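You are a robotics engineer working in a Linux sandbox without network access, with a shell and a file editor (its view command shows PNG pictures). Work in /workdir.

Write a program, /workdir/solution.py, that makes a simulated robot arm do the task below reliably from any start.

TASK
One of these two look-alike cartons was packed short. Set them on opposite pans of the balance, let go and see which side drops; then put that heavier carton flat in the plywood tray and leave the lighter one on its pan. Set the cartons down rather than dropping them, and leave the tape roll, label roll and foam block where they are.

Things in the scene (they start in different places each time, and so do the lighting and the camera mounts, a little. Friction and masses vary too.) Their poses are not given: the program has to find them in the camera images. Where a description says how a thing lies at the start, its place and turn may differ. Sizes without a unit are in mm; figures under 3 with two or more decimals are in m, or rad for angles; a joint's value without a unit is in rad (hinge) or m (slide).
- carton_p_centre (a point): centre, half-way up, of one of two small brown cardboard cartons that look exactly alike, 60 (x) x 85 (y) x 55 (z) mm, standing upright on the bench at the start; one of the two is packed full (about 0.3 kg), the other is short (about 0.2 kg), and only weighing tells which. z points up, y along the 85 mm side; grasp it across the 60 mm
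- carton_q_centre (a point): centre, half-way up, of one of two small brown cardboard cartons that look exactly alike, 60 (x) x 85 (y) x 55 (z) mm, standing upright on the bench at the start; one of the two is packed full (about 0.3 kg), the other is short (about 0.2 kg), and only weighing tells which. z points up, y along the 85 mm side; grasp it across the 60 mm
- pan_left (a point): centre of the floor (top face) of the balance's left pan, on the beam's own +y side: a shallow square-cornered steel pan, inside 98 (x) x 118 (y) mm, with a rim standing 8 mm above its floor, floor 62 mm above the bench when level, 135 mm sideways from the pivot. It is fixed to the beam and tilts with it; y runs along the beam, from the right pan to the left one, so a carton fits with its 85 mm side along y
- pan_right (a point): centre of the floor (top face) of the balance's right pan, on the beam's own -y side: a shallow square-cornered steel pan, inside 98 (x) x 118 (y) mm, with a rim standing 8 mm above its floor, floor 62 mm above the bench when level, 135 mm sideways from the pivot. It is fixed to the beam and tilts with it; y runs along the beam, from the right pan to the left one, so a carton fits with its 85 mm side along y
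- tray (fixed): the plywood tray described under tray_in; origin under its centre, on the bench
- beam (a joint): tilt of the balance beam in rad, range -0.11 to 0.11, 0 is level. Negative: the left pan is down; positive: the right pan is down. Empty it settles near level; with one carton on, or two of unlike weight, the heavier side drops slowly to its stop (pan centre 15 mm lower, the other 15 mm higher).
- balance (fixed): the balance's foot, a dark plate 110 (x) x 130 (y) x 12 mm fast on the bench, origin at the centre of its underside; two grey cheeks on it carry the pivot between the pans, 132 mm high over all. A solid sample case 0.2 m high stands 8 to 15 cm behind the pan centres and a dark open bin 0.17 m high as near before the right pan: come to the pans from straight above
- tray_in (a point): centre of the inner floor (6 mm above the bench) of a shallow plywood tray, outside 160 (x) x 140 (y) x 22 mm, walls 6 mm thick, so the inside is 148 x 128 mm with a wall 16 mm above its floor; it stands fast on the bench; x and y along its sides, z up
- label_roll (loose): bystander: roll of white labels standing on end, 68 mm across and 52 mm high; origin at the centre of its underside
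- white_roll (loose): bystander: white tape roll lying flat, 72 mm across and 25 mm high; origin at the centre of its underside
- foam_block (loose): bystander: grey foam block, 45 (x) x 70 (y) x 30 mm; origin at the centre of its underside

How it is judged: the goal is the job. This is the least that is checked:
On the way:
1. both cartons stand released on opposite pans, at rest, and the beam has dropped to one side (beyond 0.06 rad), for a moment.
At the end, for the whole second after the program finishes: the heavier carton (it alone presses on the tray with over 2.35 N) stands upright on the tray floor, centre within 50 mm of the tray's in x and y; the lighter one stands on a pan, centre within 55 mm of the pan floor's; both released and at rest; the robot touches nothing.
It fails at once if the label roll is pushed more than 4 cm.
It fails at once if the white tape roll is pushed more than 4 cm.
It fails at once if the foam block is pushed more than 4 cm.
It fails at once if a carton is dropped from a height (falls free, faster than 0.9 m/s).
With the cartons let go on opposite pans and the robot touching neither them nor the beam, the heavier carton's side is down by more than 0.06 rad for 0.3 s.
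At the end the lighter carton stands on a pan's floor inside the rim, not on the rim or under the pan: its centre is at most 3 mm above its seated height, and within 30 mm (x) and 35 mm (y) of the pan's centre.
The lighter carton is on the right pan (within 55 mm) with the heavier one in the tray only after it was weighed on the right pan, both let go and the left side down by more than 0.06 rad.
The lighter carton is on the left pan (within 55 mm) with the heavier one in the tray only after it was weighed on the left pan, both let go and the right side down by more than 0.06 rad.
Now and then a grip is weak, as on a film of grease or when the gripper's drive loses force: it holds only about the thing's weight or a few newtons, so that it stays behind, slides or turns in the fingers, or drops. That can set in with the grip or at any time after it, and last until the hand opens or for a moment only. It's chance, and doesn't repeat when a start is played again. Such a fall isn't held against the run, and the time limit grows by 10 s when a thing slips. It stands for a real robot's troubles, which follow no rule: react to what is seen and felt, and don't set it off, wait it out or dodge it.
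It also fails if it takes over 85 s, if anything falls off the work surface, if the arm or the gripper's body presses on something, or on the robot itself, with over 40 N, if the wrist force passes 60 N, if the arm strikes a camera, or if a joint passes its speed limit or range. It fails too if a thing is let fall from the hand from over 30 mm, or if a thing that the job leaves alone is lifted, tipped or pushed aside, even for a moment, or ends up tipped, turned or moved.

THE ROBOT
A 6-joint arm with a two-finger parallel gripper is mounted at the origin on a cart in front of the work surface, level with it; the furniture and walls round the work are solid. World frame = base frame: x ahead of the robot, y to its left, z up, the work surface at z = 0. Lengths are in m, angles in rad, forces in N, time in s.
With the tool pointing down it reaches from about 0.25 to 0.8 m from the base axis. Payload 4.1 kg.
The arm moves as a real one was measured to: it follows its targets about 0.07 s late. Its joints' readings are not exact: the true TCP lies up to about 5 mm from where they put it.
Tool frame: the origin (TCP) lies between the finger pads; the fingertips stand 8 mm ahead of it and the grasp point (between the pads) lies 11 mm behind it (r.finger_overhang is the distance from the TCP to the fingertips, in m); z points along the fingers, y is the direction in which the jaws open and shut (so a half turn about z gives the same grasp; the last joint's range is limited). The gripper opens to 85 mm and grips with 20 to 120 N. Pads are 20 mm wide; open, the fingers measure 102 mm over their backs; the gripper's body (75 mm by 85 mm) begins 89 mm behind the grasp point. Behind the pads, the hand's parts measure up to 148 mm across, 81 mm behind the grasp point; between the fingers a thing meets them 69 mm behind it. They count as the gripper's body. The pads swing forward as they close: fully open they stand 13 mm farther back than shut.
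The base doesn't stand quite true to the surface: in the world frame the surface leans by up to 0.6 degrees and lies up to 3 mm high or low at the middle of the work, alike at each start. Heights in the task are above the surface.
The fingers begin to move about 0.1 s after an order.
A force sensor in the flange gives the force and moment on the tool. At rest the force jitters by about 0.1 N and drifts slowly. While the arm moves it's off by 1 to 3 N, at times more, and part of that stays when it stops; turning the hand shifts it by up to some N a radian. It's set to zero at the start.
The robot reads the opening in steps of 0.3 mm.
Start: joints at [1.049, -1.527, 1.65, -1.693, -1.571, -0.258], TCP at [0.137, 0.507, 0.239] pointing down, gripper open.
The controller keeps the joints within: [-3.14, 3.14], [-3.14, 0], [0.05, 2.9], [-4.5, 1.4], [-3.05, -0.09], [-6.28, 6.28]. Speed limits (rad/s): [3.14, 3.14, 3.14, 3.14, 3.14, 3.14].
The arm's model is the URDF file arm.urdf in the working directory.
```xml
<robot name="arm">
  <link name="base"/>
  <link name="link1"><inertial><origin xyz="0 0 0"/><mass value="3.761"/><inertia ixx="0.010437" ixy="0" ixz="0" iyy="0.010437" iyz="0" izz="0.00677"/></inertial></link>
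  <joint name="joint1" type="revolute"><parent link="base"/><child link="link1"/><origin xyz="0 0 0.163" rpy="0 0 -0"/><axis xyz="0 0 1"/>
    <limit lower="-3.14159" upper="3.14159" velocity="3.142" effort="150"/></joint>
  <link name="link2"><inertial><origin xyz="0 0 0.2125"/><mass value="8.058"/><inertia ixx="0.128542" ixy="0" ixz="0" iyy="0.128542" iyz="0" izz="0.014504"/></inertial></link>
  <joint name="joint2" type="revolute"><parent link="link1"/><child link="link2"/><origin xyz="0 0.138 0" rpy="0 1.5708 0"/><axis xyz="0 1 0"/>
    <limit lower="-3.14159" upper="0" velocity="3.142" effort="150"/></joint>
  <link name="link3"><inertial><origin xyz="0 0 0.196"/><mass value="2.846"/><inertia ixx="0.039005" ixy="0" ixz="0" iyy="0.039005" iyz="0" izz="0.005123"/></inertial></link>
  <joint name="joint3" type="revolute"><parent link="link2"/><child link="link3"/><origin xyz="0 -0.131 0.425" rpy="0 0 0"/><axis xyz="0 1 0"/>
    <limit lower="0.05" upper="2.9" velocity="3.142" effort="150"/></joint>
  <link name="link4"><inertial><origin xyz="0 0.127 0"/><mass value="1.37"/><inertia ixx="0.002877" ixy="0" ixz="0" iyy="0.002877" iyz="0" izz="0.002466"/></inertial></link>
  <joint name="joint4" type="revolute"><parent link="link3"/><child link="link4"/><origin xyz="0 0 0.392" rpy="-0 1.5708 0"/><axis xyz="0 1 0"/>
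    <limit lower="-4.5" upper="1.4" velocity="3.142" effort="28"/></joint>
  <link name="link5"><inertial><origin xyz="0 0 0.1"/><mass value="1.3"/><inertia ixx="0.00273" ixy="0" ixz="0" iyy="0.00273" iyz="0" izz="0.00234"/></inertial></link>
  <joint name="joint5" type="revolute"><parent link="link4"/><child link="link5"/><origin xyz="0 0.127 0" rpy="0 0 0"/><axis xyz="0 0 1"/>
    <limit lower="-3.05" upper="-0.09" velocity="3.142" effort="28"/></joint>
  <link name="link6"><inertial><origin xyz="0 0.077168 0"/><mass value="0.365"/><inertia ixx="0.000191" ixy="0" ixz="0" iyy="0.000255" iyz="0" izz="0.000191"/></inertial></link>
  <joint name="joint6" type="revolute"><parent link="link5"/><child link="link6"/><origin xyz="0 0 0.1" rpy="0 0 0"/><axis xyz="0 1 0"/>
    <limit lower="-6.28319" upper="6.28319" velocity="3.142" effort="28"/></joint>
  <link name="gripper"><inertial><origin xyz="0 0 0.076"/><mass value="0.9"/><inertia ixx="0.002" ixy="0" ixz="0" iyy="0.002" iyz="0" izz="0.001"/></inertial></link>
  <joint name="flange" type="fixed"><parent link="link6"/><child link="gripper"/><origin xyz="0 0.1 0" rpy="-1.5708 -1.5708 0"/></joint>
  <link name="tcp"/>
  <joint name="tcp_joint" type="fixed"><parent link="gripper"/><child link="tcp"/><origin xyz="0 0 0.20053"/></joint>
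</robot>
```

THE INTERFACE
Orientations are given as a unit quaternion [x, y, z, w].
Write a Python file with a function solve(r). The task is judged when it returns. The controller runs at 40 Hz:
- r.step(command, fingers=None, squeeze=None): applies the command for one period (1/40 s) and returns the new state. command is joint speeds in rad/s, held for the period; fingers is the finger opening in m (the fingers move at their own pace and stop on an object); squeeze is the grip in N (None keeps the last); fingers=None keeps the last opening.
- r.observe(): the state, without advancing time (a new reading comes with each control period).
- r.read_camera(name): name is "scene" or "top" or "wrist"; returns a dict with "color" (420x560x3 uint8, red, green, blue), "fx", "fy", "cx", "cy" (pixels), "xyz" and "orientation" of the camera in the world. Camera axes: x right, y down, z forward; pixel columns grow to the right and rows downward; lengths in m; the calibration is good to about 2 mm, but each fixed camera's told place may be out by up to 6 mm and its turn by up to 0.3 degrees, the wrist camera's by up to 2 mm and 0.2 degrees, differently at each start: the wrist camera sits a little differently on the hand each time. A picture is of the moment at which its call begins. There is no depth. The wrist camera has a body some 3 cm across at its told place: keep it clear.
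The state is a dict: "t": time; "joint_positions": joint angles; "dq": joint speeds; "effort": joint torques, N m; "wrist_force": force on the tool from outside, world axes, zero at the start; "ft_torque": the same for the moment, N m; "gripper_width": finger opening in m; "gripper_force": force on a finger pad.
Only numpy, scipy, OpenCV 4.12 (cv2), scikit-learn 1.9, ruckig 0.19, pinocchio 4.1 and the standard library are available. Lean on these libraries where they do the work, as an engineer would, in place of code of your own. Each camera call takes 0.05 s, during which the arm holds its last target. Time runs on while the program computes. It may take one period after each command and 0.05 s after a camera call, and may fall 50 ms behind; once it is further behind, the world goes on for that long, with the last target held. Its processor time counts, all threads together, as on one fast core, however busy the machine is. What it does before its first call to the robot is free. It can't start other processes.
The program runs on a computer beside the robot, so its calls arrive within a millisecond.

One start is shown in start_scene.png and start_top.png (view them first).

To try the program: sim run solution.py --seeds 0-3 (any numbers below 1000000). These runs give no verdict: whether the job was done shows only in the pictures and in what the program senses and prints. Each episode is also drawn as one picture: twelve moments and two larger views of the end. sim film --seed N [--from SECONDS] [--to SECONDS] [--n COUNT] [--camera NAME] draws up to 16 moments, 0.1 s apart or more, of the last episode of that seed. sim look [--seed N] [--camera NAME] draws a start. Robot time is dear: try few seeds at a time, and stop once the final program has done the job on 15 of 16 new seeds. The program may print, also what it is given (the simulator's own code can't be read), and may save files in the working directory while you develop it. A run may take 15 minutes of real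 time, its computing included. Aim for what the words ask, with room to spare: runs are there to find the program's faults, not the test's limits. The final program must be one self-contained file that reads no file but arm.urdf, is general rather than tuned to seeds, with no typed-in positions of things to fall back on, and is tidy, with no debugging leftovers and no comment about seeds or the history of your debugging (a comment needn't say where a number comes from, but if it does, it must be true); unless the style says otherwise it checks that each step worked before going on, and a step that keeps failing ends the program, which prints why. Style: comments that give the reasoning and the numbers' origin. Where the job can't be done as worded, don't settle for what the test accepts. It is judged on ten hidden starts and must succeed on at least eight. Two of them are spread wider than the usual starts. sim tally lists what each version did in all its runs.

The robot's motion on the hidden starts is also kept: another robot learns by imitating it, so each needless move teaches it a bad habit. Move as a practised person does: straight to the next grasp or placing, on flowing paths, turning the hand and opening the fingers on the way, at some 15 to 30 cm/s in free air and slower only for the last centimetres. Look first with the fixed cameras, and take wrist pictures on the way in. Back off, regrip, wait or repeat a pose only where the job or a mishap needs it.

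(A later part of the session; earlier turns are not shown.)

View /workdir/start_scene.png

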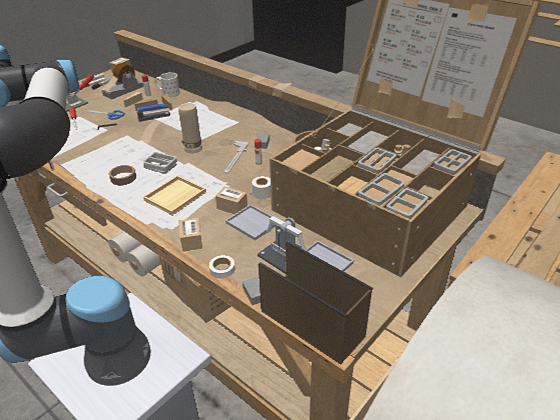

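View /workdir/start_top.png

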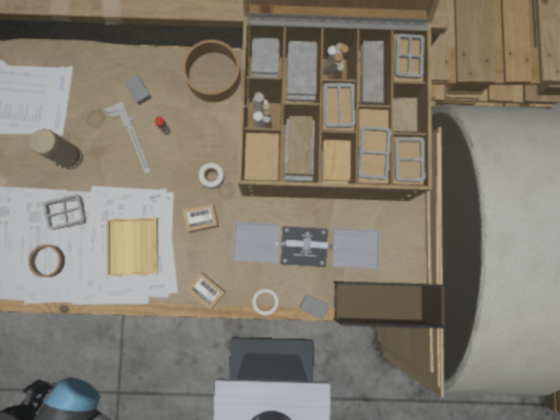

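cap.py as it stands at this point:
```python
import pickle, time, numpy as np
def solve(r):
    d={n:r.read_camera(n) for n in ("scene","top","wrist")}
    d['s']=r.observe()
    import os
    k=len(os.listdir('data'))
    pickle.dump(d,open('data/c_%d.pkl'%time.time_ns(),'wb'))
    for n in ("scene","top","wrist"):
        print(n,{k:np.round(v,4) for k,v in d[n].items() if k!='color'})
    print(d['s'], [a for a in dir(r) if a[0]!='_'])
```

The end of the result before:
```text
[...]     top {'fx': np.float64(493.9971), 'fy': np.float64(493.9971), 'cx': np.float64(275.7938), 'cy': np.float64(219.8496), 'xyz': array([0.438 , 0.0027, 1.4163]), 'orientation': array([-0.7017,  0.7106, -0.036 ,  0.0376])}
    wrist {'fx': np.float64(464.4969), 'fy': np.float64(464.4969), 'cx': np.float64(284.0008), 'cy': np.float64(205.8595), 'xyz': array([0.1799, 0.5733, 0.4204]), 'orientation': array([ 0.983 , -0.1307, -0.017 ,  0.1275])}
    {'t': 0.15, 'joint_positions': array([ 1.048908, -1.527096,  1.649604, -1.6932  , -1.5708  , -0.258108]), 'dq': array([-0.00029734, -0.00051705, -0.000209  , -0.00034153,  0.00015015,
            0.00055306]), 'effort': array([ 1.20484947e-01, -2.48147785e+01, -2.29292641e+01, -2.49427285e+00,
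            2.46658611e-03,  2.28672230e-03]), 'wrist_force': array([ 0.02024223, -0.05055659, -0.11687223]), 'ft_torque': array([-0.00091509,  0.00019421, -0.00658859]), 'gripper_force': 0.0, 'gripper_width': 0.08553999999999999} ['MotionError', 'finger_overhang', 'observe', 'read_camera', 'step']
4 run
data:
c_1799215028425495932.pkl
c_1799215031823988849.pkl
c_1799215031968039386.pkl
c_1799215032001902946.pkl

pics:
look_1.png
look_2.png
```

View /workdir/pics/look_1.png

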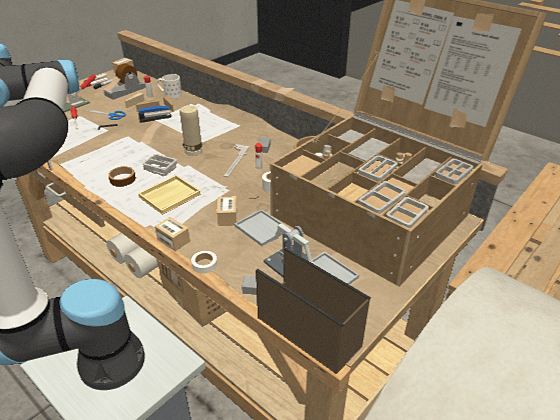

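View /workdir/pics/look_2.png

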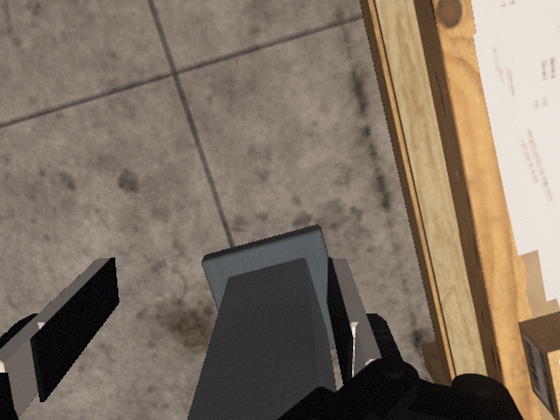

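```bash
cd /workdir; sed -i '/print/d;/for n in ("scene","top","wrist"):$/d' cap.py; sim run cap.py --seeds 4-23 | tail -3
cat > util.py <<'E'
import pickle,glob,numpy as np,cv2
from scipy.spatial.transform import Rotation as Rot
def load(): return [pickle.load(open(f,'rb')) for f in sorted(glob.glob('data/c_*.pkl'))]
def proj(c,P):
    R=Rot.from_quat(c['orientation']).as_matrix(); p=(np.asarray(P)-c['xyz'])@R
    return np.stack([c['fx']*p[...,0]/p[...,2]+c['cx'],c['fy']*p[...,1]/p[...,2]+c['cy']],-1)
def rect(c,z,x=(0.2,0.75),y=(-0.5,0.6),res=0.001):
    X,Y=np.meshgrid(np.arange(x[1],x[0],-res),np.arange(y[1],y[0],-res),indexing='ij')
    uv=proj(c,np.stack([X,Y,0*X+z],-1)).astype(np.float32)
    return cv2.remap(c['color'],uv[...,0],uv[...,1],cv2.INTER_CUBIC)
def save(n,im): cv2.imwrite(n,im[...,::-1])
E
python3 -c "
from util import *
D=load()
for k in range(2):
  ims=[rect(d['top'],0.03,res=0.0016) for d in D[12*k:12*k+12]]
  save(f'm{k}.png',np.vstack([np.hstack(ims[i:i+3]) for i in range(0,12,3)]))
save('a.png',np.vstack([cv2.resize(D[0]['top']['color'][140:340,60:420],None,fx=4,fy=4,interpolation=cv2.INTER_CUBIC),cv2.resize(D[0]['scene']['color'][140:340,60:420],None,fx=4,fy=4,interpolation=cv2.INTER_CUBIC)]))
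"
```

View /workdir/m0.png

View /workdir/m1.png

View /workdir/a.png

```text
seed 23: ran (1.45 s)
  peaks (forces smoothed over 0.04 s; joint_speed as a share of its limit): {'wrist_N': 0.02, 'joint_speed': 0.0}
20 run
```

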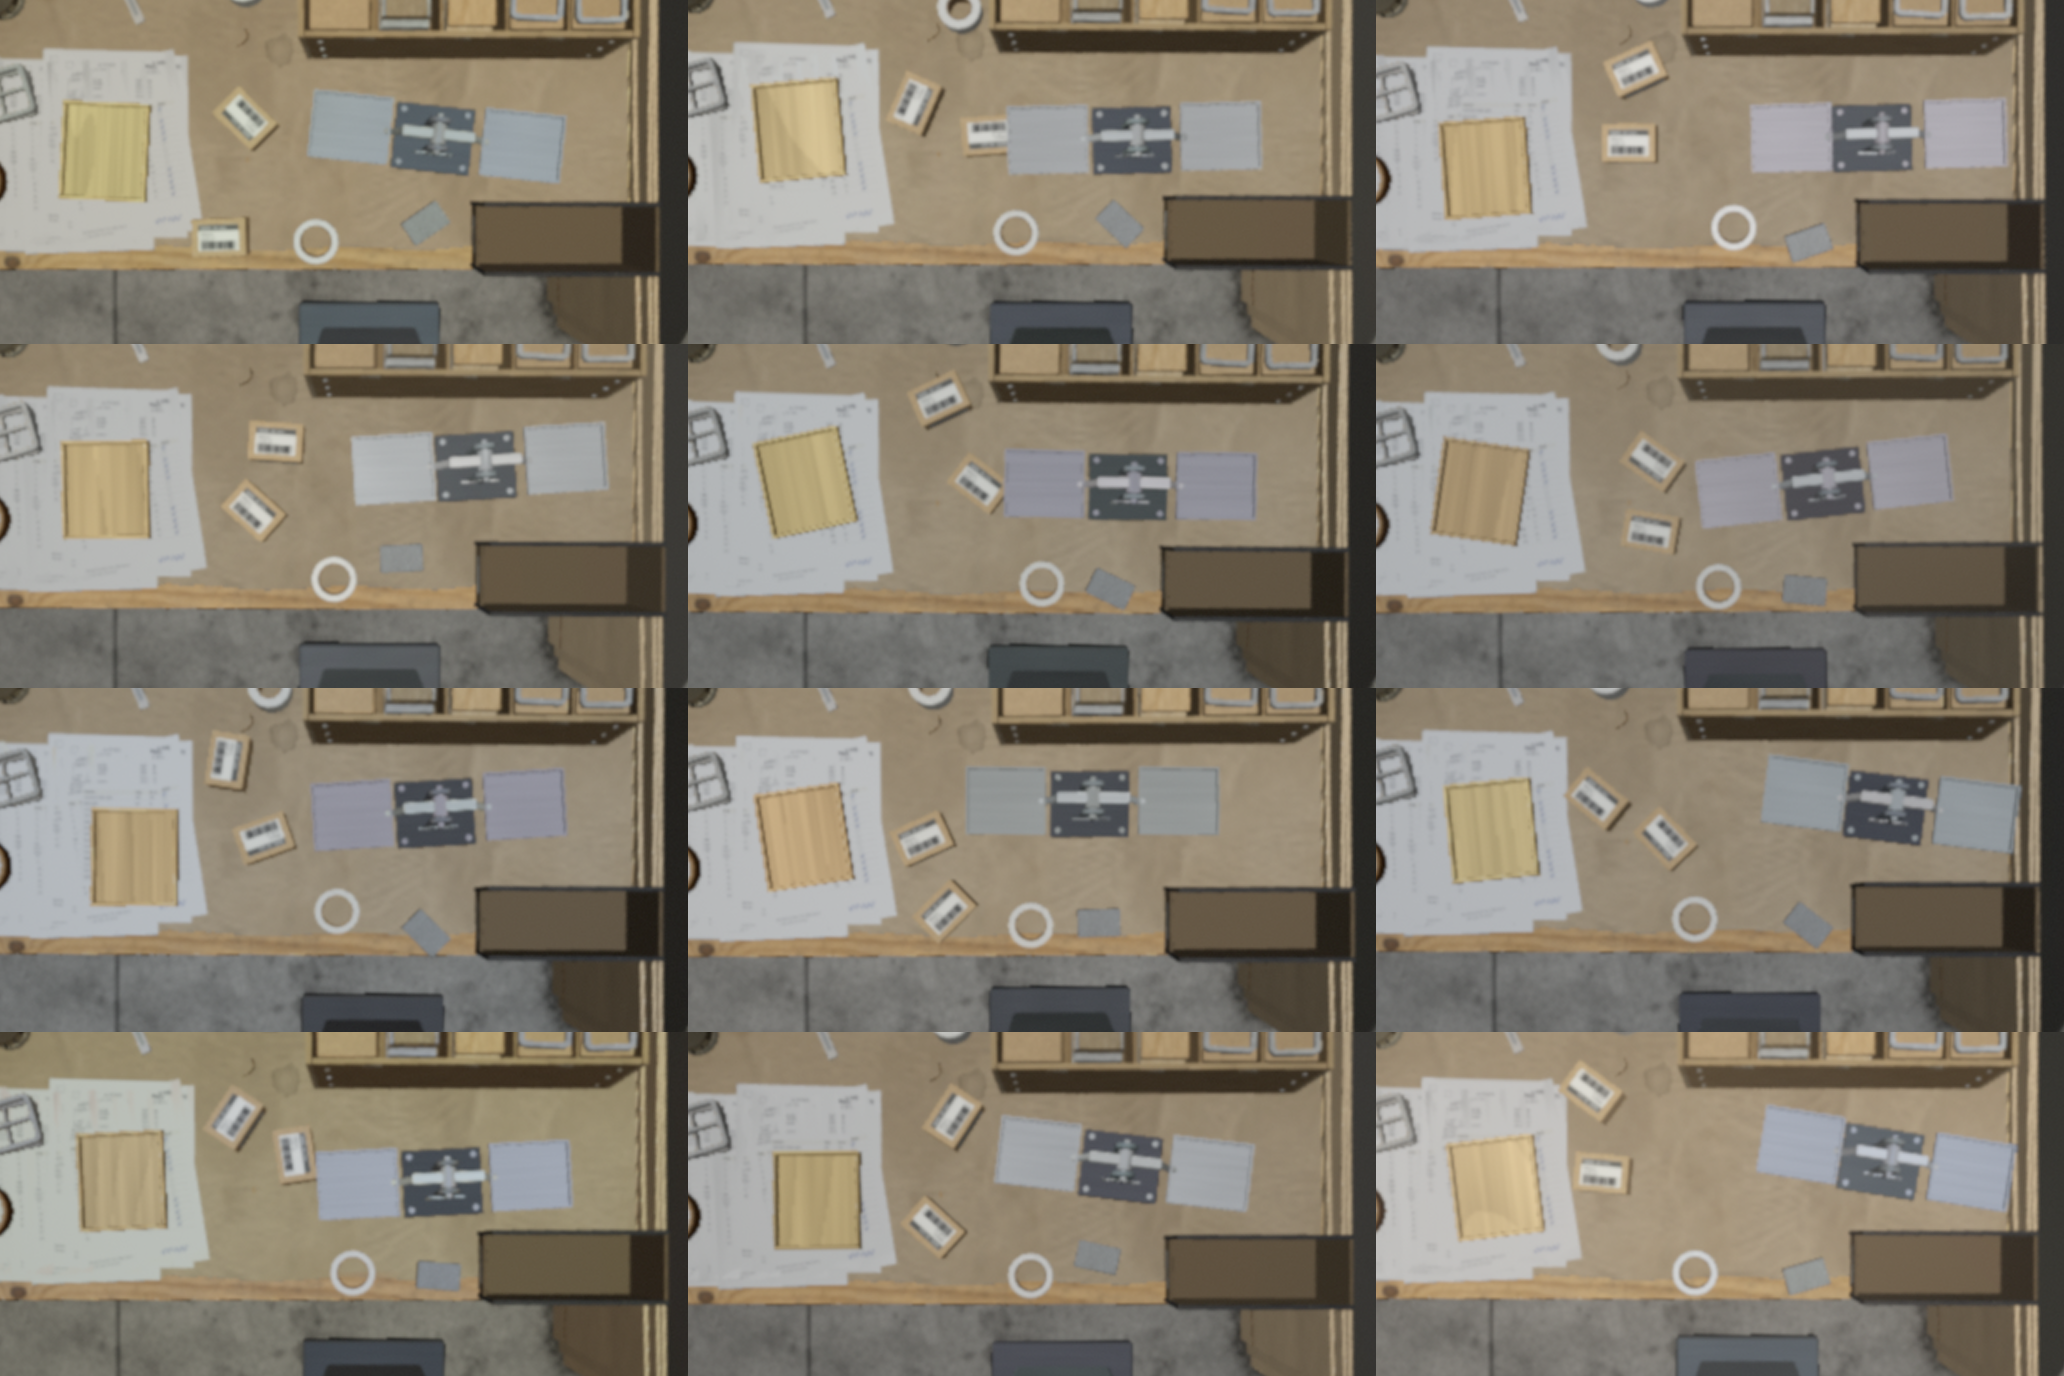

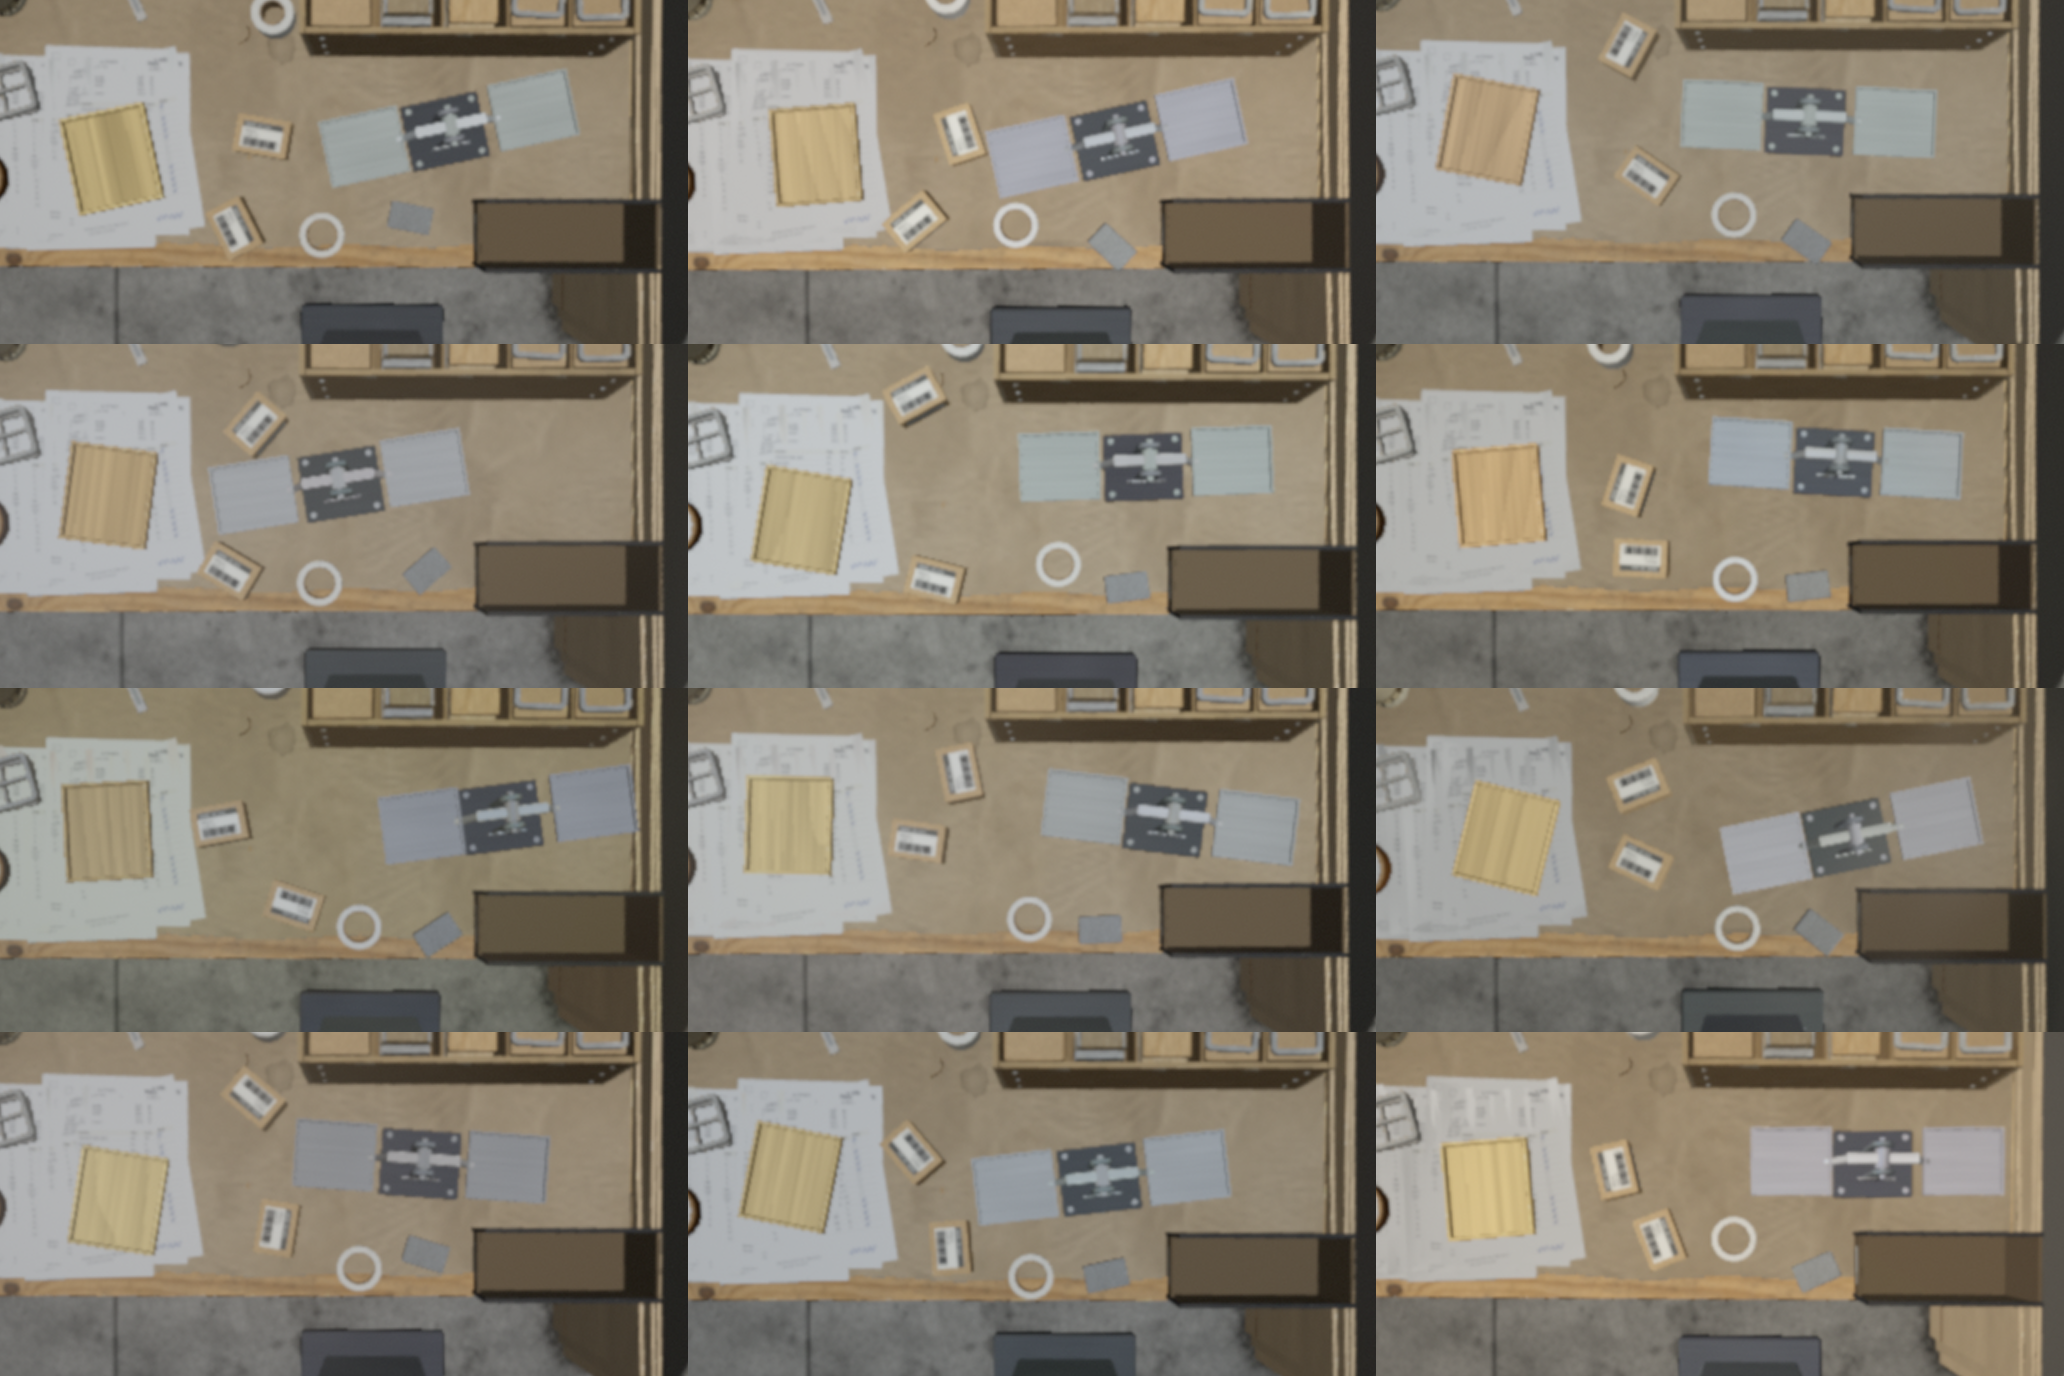

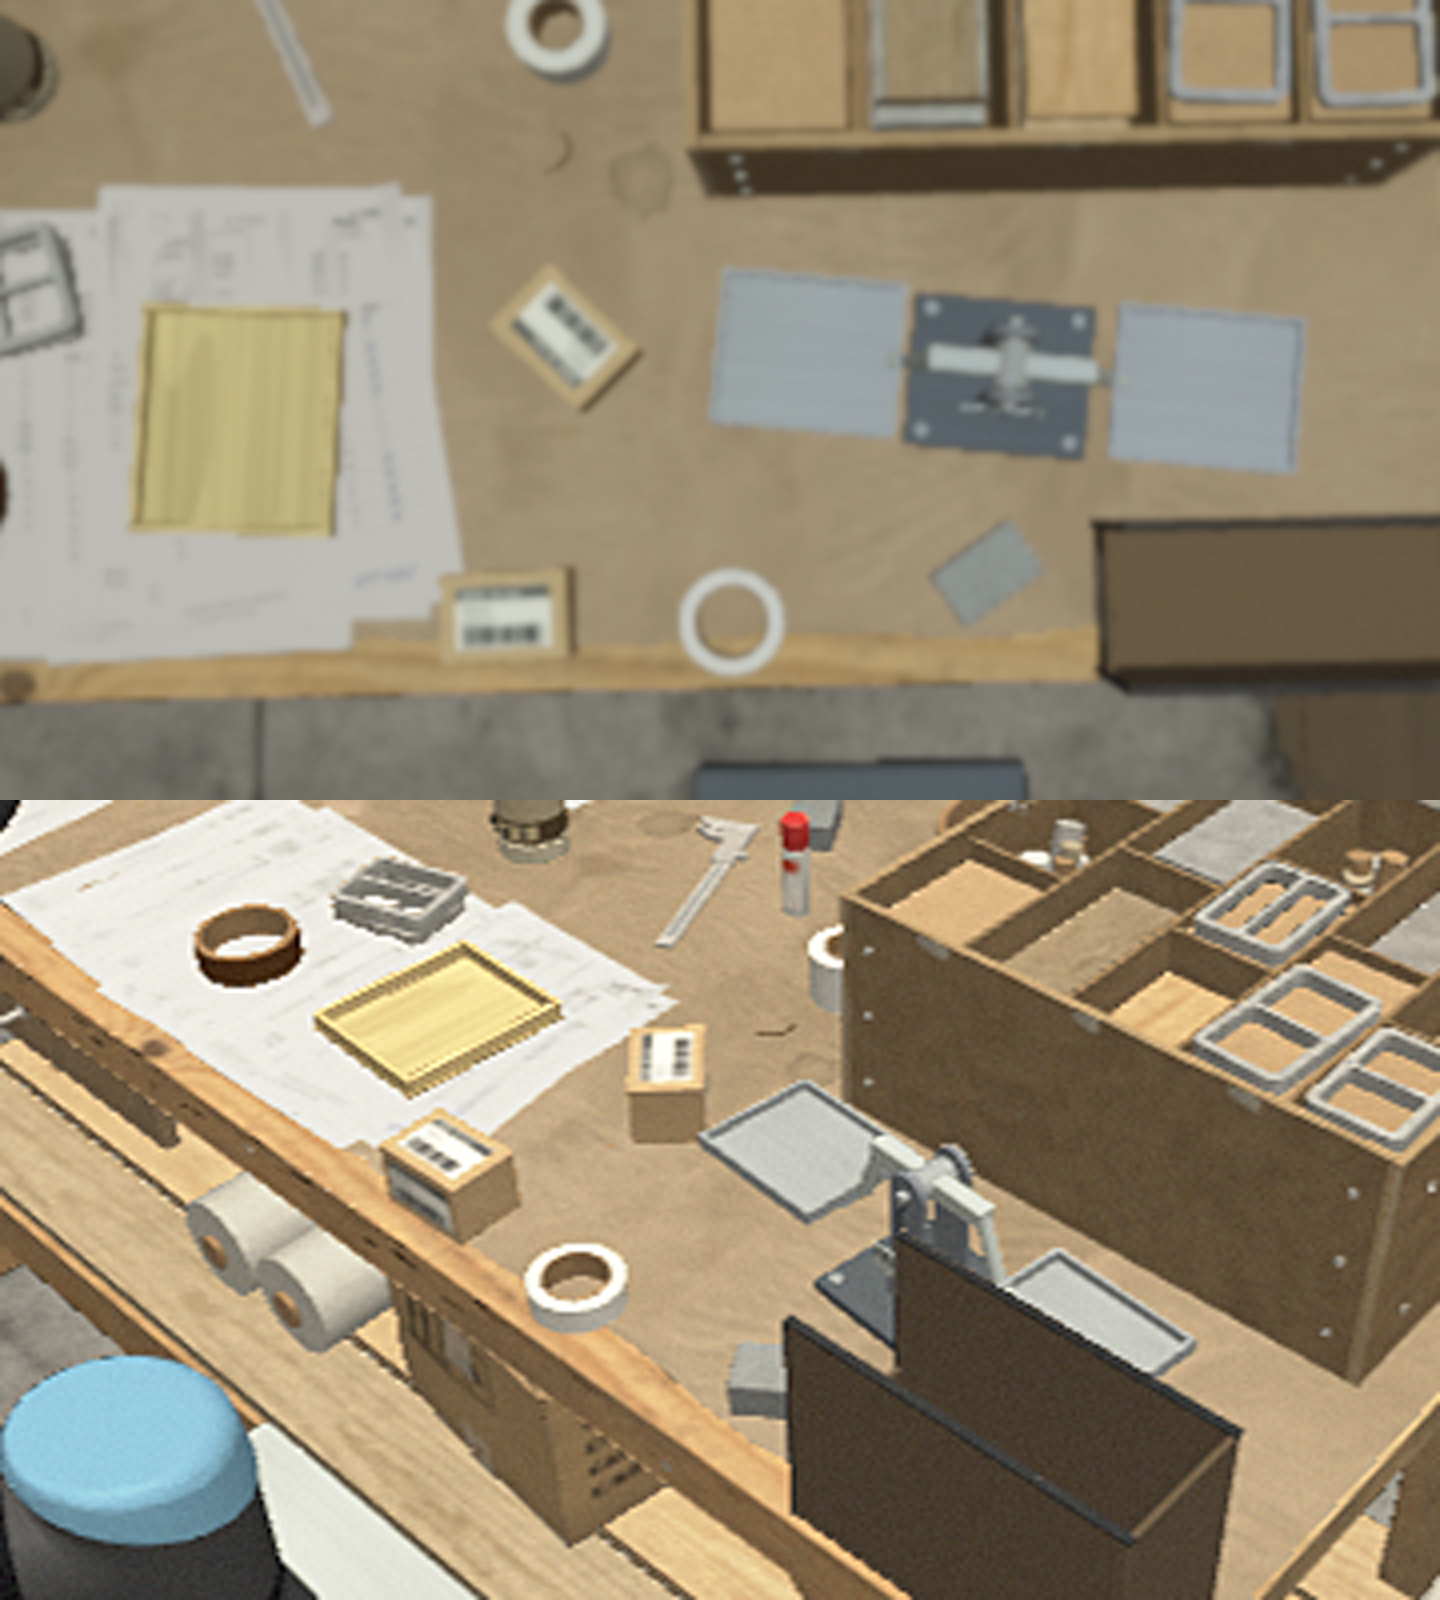

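```bash
cd /workdir; cat > ex1.py <<'E'
import pickle, time, numpy as np, pinocchio as pin
from scipy.spatial.transform import Rotation as Rot
M=pin.buildModelFromUrdf('arm.urdf'); D=M.createData(); F=M.getFrameId('tcp')
def fk(q):
    pin.framesForwardKinematics(M,D,q); return D.oMf[F].copy()
def ik(q,p,R):
    q=q.copy()
    for _ in range(4):
        T=fk(q); e=np.r_[p-T.translation,pin.log3(R@T.rotation.T)]
        q+=np.linalg.solve(pin.computeFrameJacobian(M,D,q,F,pin.LOCAL_WORLD_ALIGNED),e)
    return q
def rot(y): return Rot.from_euler('z',y).as_matrix()@np.diag([1,-1,-1.])
def solve(r):
    log=[];pics=[]
    s=r.observe(); q=s['joint_positions'].copy(); T=fk(q); print(T)
    P=np.r_[T.translation,np.arctan2(T.rotation[1,0],T.rotation[0,0])]
    def pic(*ns):
        for n in ns:
            s=r.observe(); c=r.read_camera(n); pics.append((n,c,s,r.observe()))
    def go(G,T,fing=None,at=()):
        nonlocal q,P
        n=int(T*40);P0=P.copy()
        for i in range(1,n+1):
            u=i/n;P=P0+(np.array(G)-P0)*(10*u**3-15*u**4+6*u**5)
            q1=ik(q,P[:3],rot(P[3])); s=r.step((q1-q)*40,fingers=fing); q=q1; log.append((q.copy(),s))
            if i in at: pic('wrist')
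    y0=P[3]; print(P)
    pic('top','scene','wrist')
    y=y0+np.radians(15)
    go([0.47,0.2,0.22,y],2.2,at=(30,44,60,75)); go(P,0.4); pic('wrist')
    go([0.53,0.2,0.12,y+0.8],1.2); go(P,0.3); pic('wrist','scene','top')
    go([0.53,0.0,0.22,y],1.4); go(P,0.3); pic('wrist')
    go([0.51,-0.22,0.22,y],1.4,at=(28,)); go(P,0.3); pic('wrist','scene','top')
    go(P,1.0,0.06); pic('wrist'); go(P,1.0,0.0); pic('wrist')
    pickle.dump((log,pics),open('data/ex1.pkl','wb'))
E
sim run ex1.py --seeds 0
cat > an.py <<'E'
from util import *
from ex1 import fk
np.set_printoptions(precision=4,suppress=True,linewidth=200)
log,pics=pickle.load(open('data/ex1.pkl','rb'))
for n,c,s,s2 in pics:
    if n=='wrist':
        T=fk(s['joint_positions']); print(s['t'],s2['t'],T.rotation.T@(c['xyz']-T.translation),Rot.from_matrix(T.rotation.T@Rot.from_quat(c['orientation']).as_matrix()).as_rotvec())
for q,s in log[20:110:2]+log[-90::4]: print(round(s['t'],3),fk(q).translation,(fk(s['joint_positions']).translation-fk(q).translation)*1000,s['dq'][0].round(3),s['wrist_force'],s['gripper_width'])
ims=[c['color'] for n,c,s,_ in pics]
ims+=[ims[0]*0]*(-len(ims)%4)
save('a.png',np.vstack([np.hstack(ims[i:i+4]) for i in range(0,len(ims),4)]))
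E
python3 an.py
```

View /workdir/a.png

```text
seed 0: ran (11.7 s)
  peaks (forces smoothed over 0.04 s; joint_speed as a share of its limit): {'wrist_N': 4.56, 'joint_speed': 0.4}
  printed:
      R =
         0.26074     0.965409 -4.89419e-05
        0.965409     -0.26074 -9.95955e-05
    -0.000108911 -2.12804e-05           -1
      p = 0.136892 0.506824 0.239148
    
    [0.13689195 0.50682406 0.23914848 1.30700767]
seed 0 drawn, picture: /workdir/pics/film_25_0.png
1 run
0.1 0.15 [ 0.0754  0.0242 -0.1813] [-0.2023 -0.2027  1.5619]
0.9 0.95 [ 0.0754  0.0242 -0.1813] [-0.2023 -0.2027  1.5619]
1.3 1.35 [ 0.0754  0.0242 -0.1813] [-0.2023 -0.2027  1.5619]
1.75 1.8 [ 0.0754  0.0242 -0.1813] [-0.2023 -0.2027  1.5619]
2.175 2.225 [ 0.0754  0.0242 -0.1813] [-0.2023 -0.2027  1.5619]
2.95 3.0 [ 0.0754  0.0242 -0.1813] [-0.2023 -0.2027  1.5619]
4.5 4.55 [ 0.0754  0.0242 -0.1813] [-0.2023 -0.2027  1.5619]
6.35 6.4 [ 0.0754  0.0242 -0.1813] [-0.2023 -0.2027  1.5619]
7.1 7.15 [ 0.0754  0.0242 -0.1813] [-0.2023 -0.2027  1.562 ]
8.15 8.2 [ 0.0754  0.0242 -0.1813] [-0.2023 -0.2027  1.5619]
9.3 9.35 [ 0.0754  0.0242 -0.1813] [-0.2023 -0.2027  1.5619]
10.35 10.4 [ 0.0754  0.0242 -0.1813] [-0.2023 -0.2027  1.5619]
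0.675 [0.1675 0.4786 0.2374] [-8.3395  7.6819  0.4596] -0.341 [-2.3338  1.2531 -0.0099] 0.08553999999999999
0.725 [0.1755 0.4713 0.2369] [-9.5416  8.8053  0.5369] -0.399 [-1.7112 -0.2526 -0.2515] 0.08553999999999999
0.775 [0.1844 0.463  0.2364] [-10.7126   9.9018   0.613 ] -0.458 [-2.4489  1.0219  0.6505] 0.08553999999999999
0.825 [0.1943 0.454  0.2359] [-11.8246  10.9535   0.6851] -0.515 [-1.9141  0.2401  0.1218] 0.08553999999999999
0.875 [0.2049 0.4441 0.2352] [-12.8802  11.9377   0.7515] -0.574 [-1.278   0.6654 -0.7535] 0.08553999999999999
0.975 [0.2164 0.4336 0.2346] [-7.2826  6.7763  0.3959] -0.24 [-1.1207  0.4054 -0.5267] 0.08553999999999999
1.025 [0.2286 0.4224 0.2339] [-13.1067  12.174    0.8386] -0.523 [-0.9956  3.296   0.1141] 0.08553999999999999
1.075 [0.2413 0.4106 0.2331] [-15.2937  14.2188   0.9565] -0.689 [-1.8529  2.3218  0.1195] 0.08553999999999999
1.125 [0.2546 0.3984 0.2324] [-16.1828  15.0595   0.9705] -0.759 [-1.1564  1.4602 -0.074 ] 0.08553999999999999
1.175 [0.2683 0.3858 0.2316] [-16.6989  15.565    0.9974] -0.797 [-0.7506 -0.3436 -0.1389] 0.08553999999999999
1.225 [0.2822 0.373  0.2308] [-17.0532  15.92     1.0318] -0.821 [-0.6525  0.4815 -0.2144] 0.08553999999999999
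1.275 [0.2964 0.3599 0.23  ] [-17.2767  16.1444   1.0583] -0.835 [-1.8324  0.3505  0.0286] 0.08553999999999999
1.375 [0.3105 0.3469 0.2292] [-8.878   8.3135  0.4734] -0.311 [-0.6059  1.146  -1.7989] 0.08553999999999999
1.425 [0.3247 0.3339 0.2284] [-15.3244  14.2184   0.9537] -0.626 [-3.3232  2.2493 -1.3242] 0.08553999999999999
1.475 [0.3386 0.321  0.2276] [-16.9454  15.8268   1.1104] -0.772 [-1.7892  1.2813  0.1957] 0.08553999999999999
1.525 [0.3523 0.3084 0.2268] [-16.9224  15.8403   1.0682] -0.788 [-1.9679  1.1239  0.3398] 0.08553999999999999
1.575 [0.3656 0.2962 0.226 ] [-16.4563  15.4083   0.9778] -0.764 [-1.6928  0.6369 -0.1385] 0.08553999999999999
1.625 [0.3783 0.2844 0.2253] [-15.8375  14.8128   0.9519] -0.724 [-0.8317  1.4352  1.106 ] 0.08553999999999999
1.675 [0.3905 0.2732 0.2246] [-15.1016  14.1108   0.9136] -0.679 [-1.3763 -0.6884 -0.1651] 0.08553999999999999
1.725 [0.4019 0.2627 0.2239] [-14.2688  13.3165   0.8609] -0.63 [-0.5288  1.1015 -0.7008] 0.08553999999999999
1.825 [0.4126 0.2528 0.2233] [-6.6102  6.0479  0.1981] -0.204 [-0.5385 -0.1582 -0.4535] 0.08553999999999999
1.875 [0.4225 0.2438 0.2227] [-10.7994   9.9247   0.5623] -0.38 [-2.8161  1.7574 -0.0307] 0.08553999999999999
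1.925 [0.4314 0.2355 0.2222] [-11.0926  10.3146   0.7126] -0.438 [-0.2741  0.9371 -0.1929] 0.08553999999999999
1.975 [0.4394 0.2282 0.2218] [-10.1472   9.4582   0.6506] -0.412 [-1.1286 -0.7405 -0.0635] 0.08553999999999999
2.025 [0.4464 0.2217 0.2214] [-8.9515  8.318   0.5338] -0.363 [-0.2253  0.3514 -0.9435] 0.08553999999999999
2.075 [0.4524 0.2162 0.221 ] [-7.7058  7.1347  0.4246] -0.311 [-1.2872 -0.1702 -0.3104] 0.08553999999999999
2.125 [0.4574 0.2116 0.2207] [-6.479   5.9712  0.3279] -0.259 [-1.9817  0.1394 -0.2868] 0.08553999999999999
2.175 [0.4615 0.2078 0.2205] [-5.2818  4.8479  0.2478] -0.212 [-2.0908  0.0262 -0.2225] 0.08553999999999999
2.275 [0.4647 0.2049 0.2203] [-2.8494  2.5405  0.074 ] -0.081 [-2.6131  1.4045  0.2396] 0.08553999999999999
2.325 [0.467  0.2028 0.2202] [-2.8916  2.6377  0.1471] -0.106 [-1.6077  0.6405 -0.0058] 0.08553999999999999
2.375 [0.4685 0.2014 0.2201] [-2.1416  1.9662  0.1132] -0.087 [-2.1833 -0.1766 -0.3498] 0.08553999999999999
2.425 [0.4694 0.2005 0.22  ] [-1.3413  1.2162  0.0485] -0.06 [-1.5527  0.1634 -0.4053] 0.08553999999999999
2.475 [0.4699 0.2001 0.22  ] [-0.6798  0.602  -0.0029] -0.035 [-1.6611  0.1567 -0.3982] 0.08553999999999999
2.525 [0.47 0.2  0.22] [-0.2355  0.1864 -0.03  ] -0.015 [-1.7128 -0.0967 -0.247 ] 0.08553999999999999
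2.575 [0.47 0.2  0.22] [-0.0275 -0.0007 -0.0351] -0.004 [-1.475   0.0806 -0.1334] 0.08553999999999999
2.625 [0.47 0.2  0.22] [ 0.0173 -0.0291 -0.0237] -0.001 [-1.3969  0.0591 -0.2358] 0.08553999999999999
2.675 [0.47 0.2  0.22] [ 0.0118 -0.0179 -0.0178] 0.001 [-1.4895  0.4023 -0.2853] 0.08553999999999999
2.725 [0.47 0.2  0.22] [ 0.0057 -0.0068 -0.006 ] 0.0 [-1.5774  0.329  -0.5457] 0.08553999999999999
2.775 [0.47 0.2  0.22] [ 0.0045 -0.0033 -0.0001] 0.0 [-1.5005  0.0995 -0.4492] 0.08553999999999999
2.825 [0.47 0.2  0.22] [ 0.0026 -0.0012 -0.0001] 0.0 [-1.5232  0.2399 -0.3114] 0.08553999999999999
2.875 [0.47 0.2  0.22] [ 0.0019 -0.0013  0.0058] 0.0 [-1.5031  0.2274 -0.4417] 0.08553999999999999
2.925 [0.47 0.2  0.22] [ 0.0019 -0.0013  0.0058] 0.0 [-1.3325  0.2172 -0.322 ] 0.08553999999999999
3.025 [0.47 0.2  0.22] [-0.0034 -0.0013  0.0146] -0.001 [-1.4543  0.3249 -0.2378] 0.08553999999999999
3.075 [0.4701 0.2    0.2198] [-0.1189  0.0064  0.2054] -0.001 [-1.4233  0.3024 -0.2392] 0.08553999999999999
3.125 [0.4706 0.2    0.219 ] [-0.4244  0.0074  0.7642] -0.0 [-1.5564  0.2776 -0.3727] 0.08553999999999999
7.925 [ 0.51 -0.22  0.22] [-0.0267 -0.0669 -0.0418] 0.001 [-1.3598  0.4929  0.1741] 0.08553999999999999
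8.025 [ 0.51 -0.22  0.22] [-0.0073 -0.0283 -0.0101] 0.001 [-1.3494  0.2905  0.1042] 0.08553999999999999
8.125 [ 0.51 -0.22  0.22] [-0.0012 -0.0041  0.0016] 0.0 [-1.3936  0.5081  0.0938] 0.08553999999999999
8.375 [ 0.51 -0.22  0.22] [0.0019 0.0053 0.0016] 0.0 [-1.2248  0.5344 -0.2337] 0.08553999999999999
8.475 [ 0.51 -0.22  0.22] [0.0014 0.0057 0.0081] 0.001 [-1.2724  0.3784  0.0727] 0.07566999999999999
8.575 [ 0.51 -0.22  0.22] [-0.0007 -0.0008  0.0016] 0.0 [-1.3509  0.3272 -0.0874] 0.061194
8.675 [ 0.51 -0.22  0.22] [-0.0013 -0.0004  0.0081] -0.0 [-1.4185  0.3785  0.0061] 0.059877999999999994
8.775 [ 0.51 -0.22  0.22] [-0.0007 -0.0008  0.0016] 0.0 [-1.0568  0.378   0.0181] 0.059877999999999994
8.875 [ 0.51 -0.22  0.22] [-0.0007 -0.0008  0.0016] -0.0 [-1.3461  0.2503 -0.0808] 0.059877999999999994
8.975 [ 0.51 -0.22  0.22] [0.0048 0.0031 0.0028] -0.0 [-1.2567  0.1905  0.0373] 0.059877999999999994
9.075 [ 0.51 -0.22  0.22] [0.0048 0.0031 0.0028] -0.0 [-1.2902  0.4037  0.1301] 0.059877999999999994
9.175 [ 0.51 -0.22  0.22] [ 0.0021 -0.003   0.0028] 0.0 [-1.4073  0.3623  0.2365] 0.059877999999999994
9.275 [ 0.51 -0.22  0.22] [0.0015 0.0021 0.0016] 0.0 [-1.3456  0.5708  0.2564] 0.059877999999999994
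9.425 [ 0.51 -0.22  0.22] [-0.0007 -0.0008  0.0016] 0.0 [-1.3603  0.4184  0.1139] 0.059877999999999994
9.525 [ 0.51 -0.22  0.22] [ 0.0021 -0.003   0.0028] 0.0 [-1.1882  0.3264 -0.0866] 0.05033699999999999
9.625 [ 0.51 -0.22  0.22] [-0.0007 -0.0008  0.0016] 0.001 [-1.2363  0.4606  0.2161] 0.035203
9.725 [ 0.51 -0.22  0.22] [-0.0007 -0.0008  0.0016] 0.0 [-1.4546  0.3785 -0.0176] 0.020398
9.825 [ 0.51 -0.22  0.22] [-0.0007 -0.0008  0.0016] -0.0 [-1.2478  0.2023 -0.0569] 0.005264
9.925 [ 0.51 -0.22  0.22] [-0.0007 -0.0008  0.0016] -0.001 [-1.056   0.2969  0.0079] 0.0
10.025 [ 0.51 -0.22  0.22] [-0.0007 -0.0008  0.0016] -0.001 [-1.342   0.3272 -0.1726] 0.0
10.125 [ 0.51 -0.22  0.22] [-0.0007 -0.0008  0.0016] 0.0 [-1.3226  0.4335 -0.    ] 0.0
10.225 [ 0.51 -0.22  0.22] [0.0038 0.0003 0.0093] -0.0 [-1.381   0.4334  0.2417] 0.0
10.325 [ 0.51 -0.22  0.22] [-0.0007 -0.0008  0.0016] 0.0 [-1.4609  0.434   0.2924] 0.0
```

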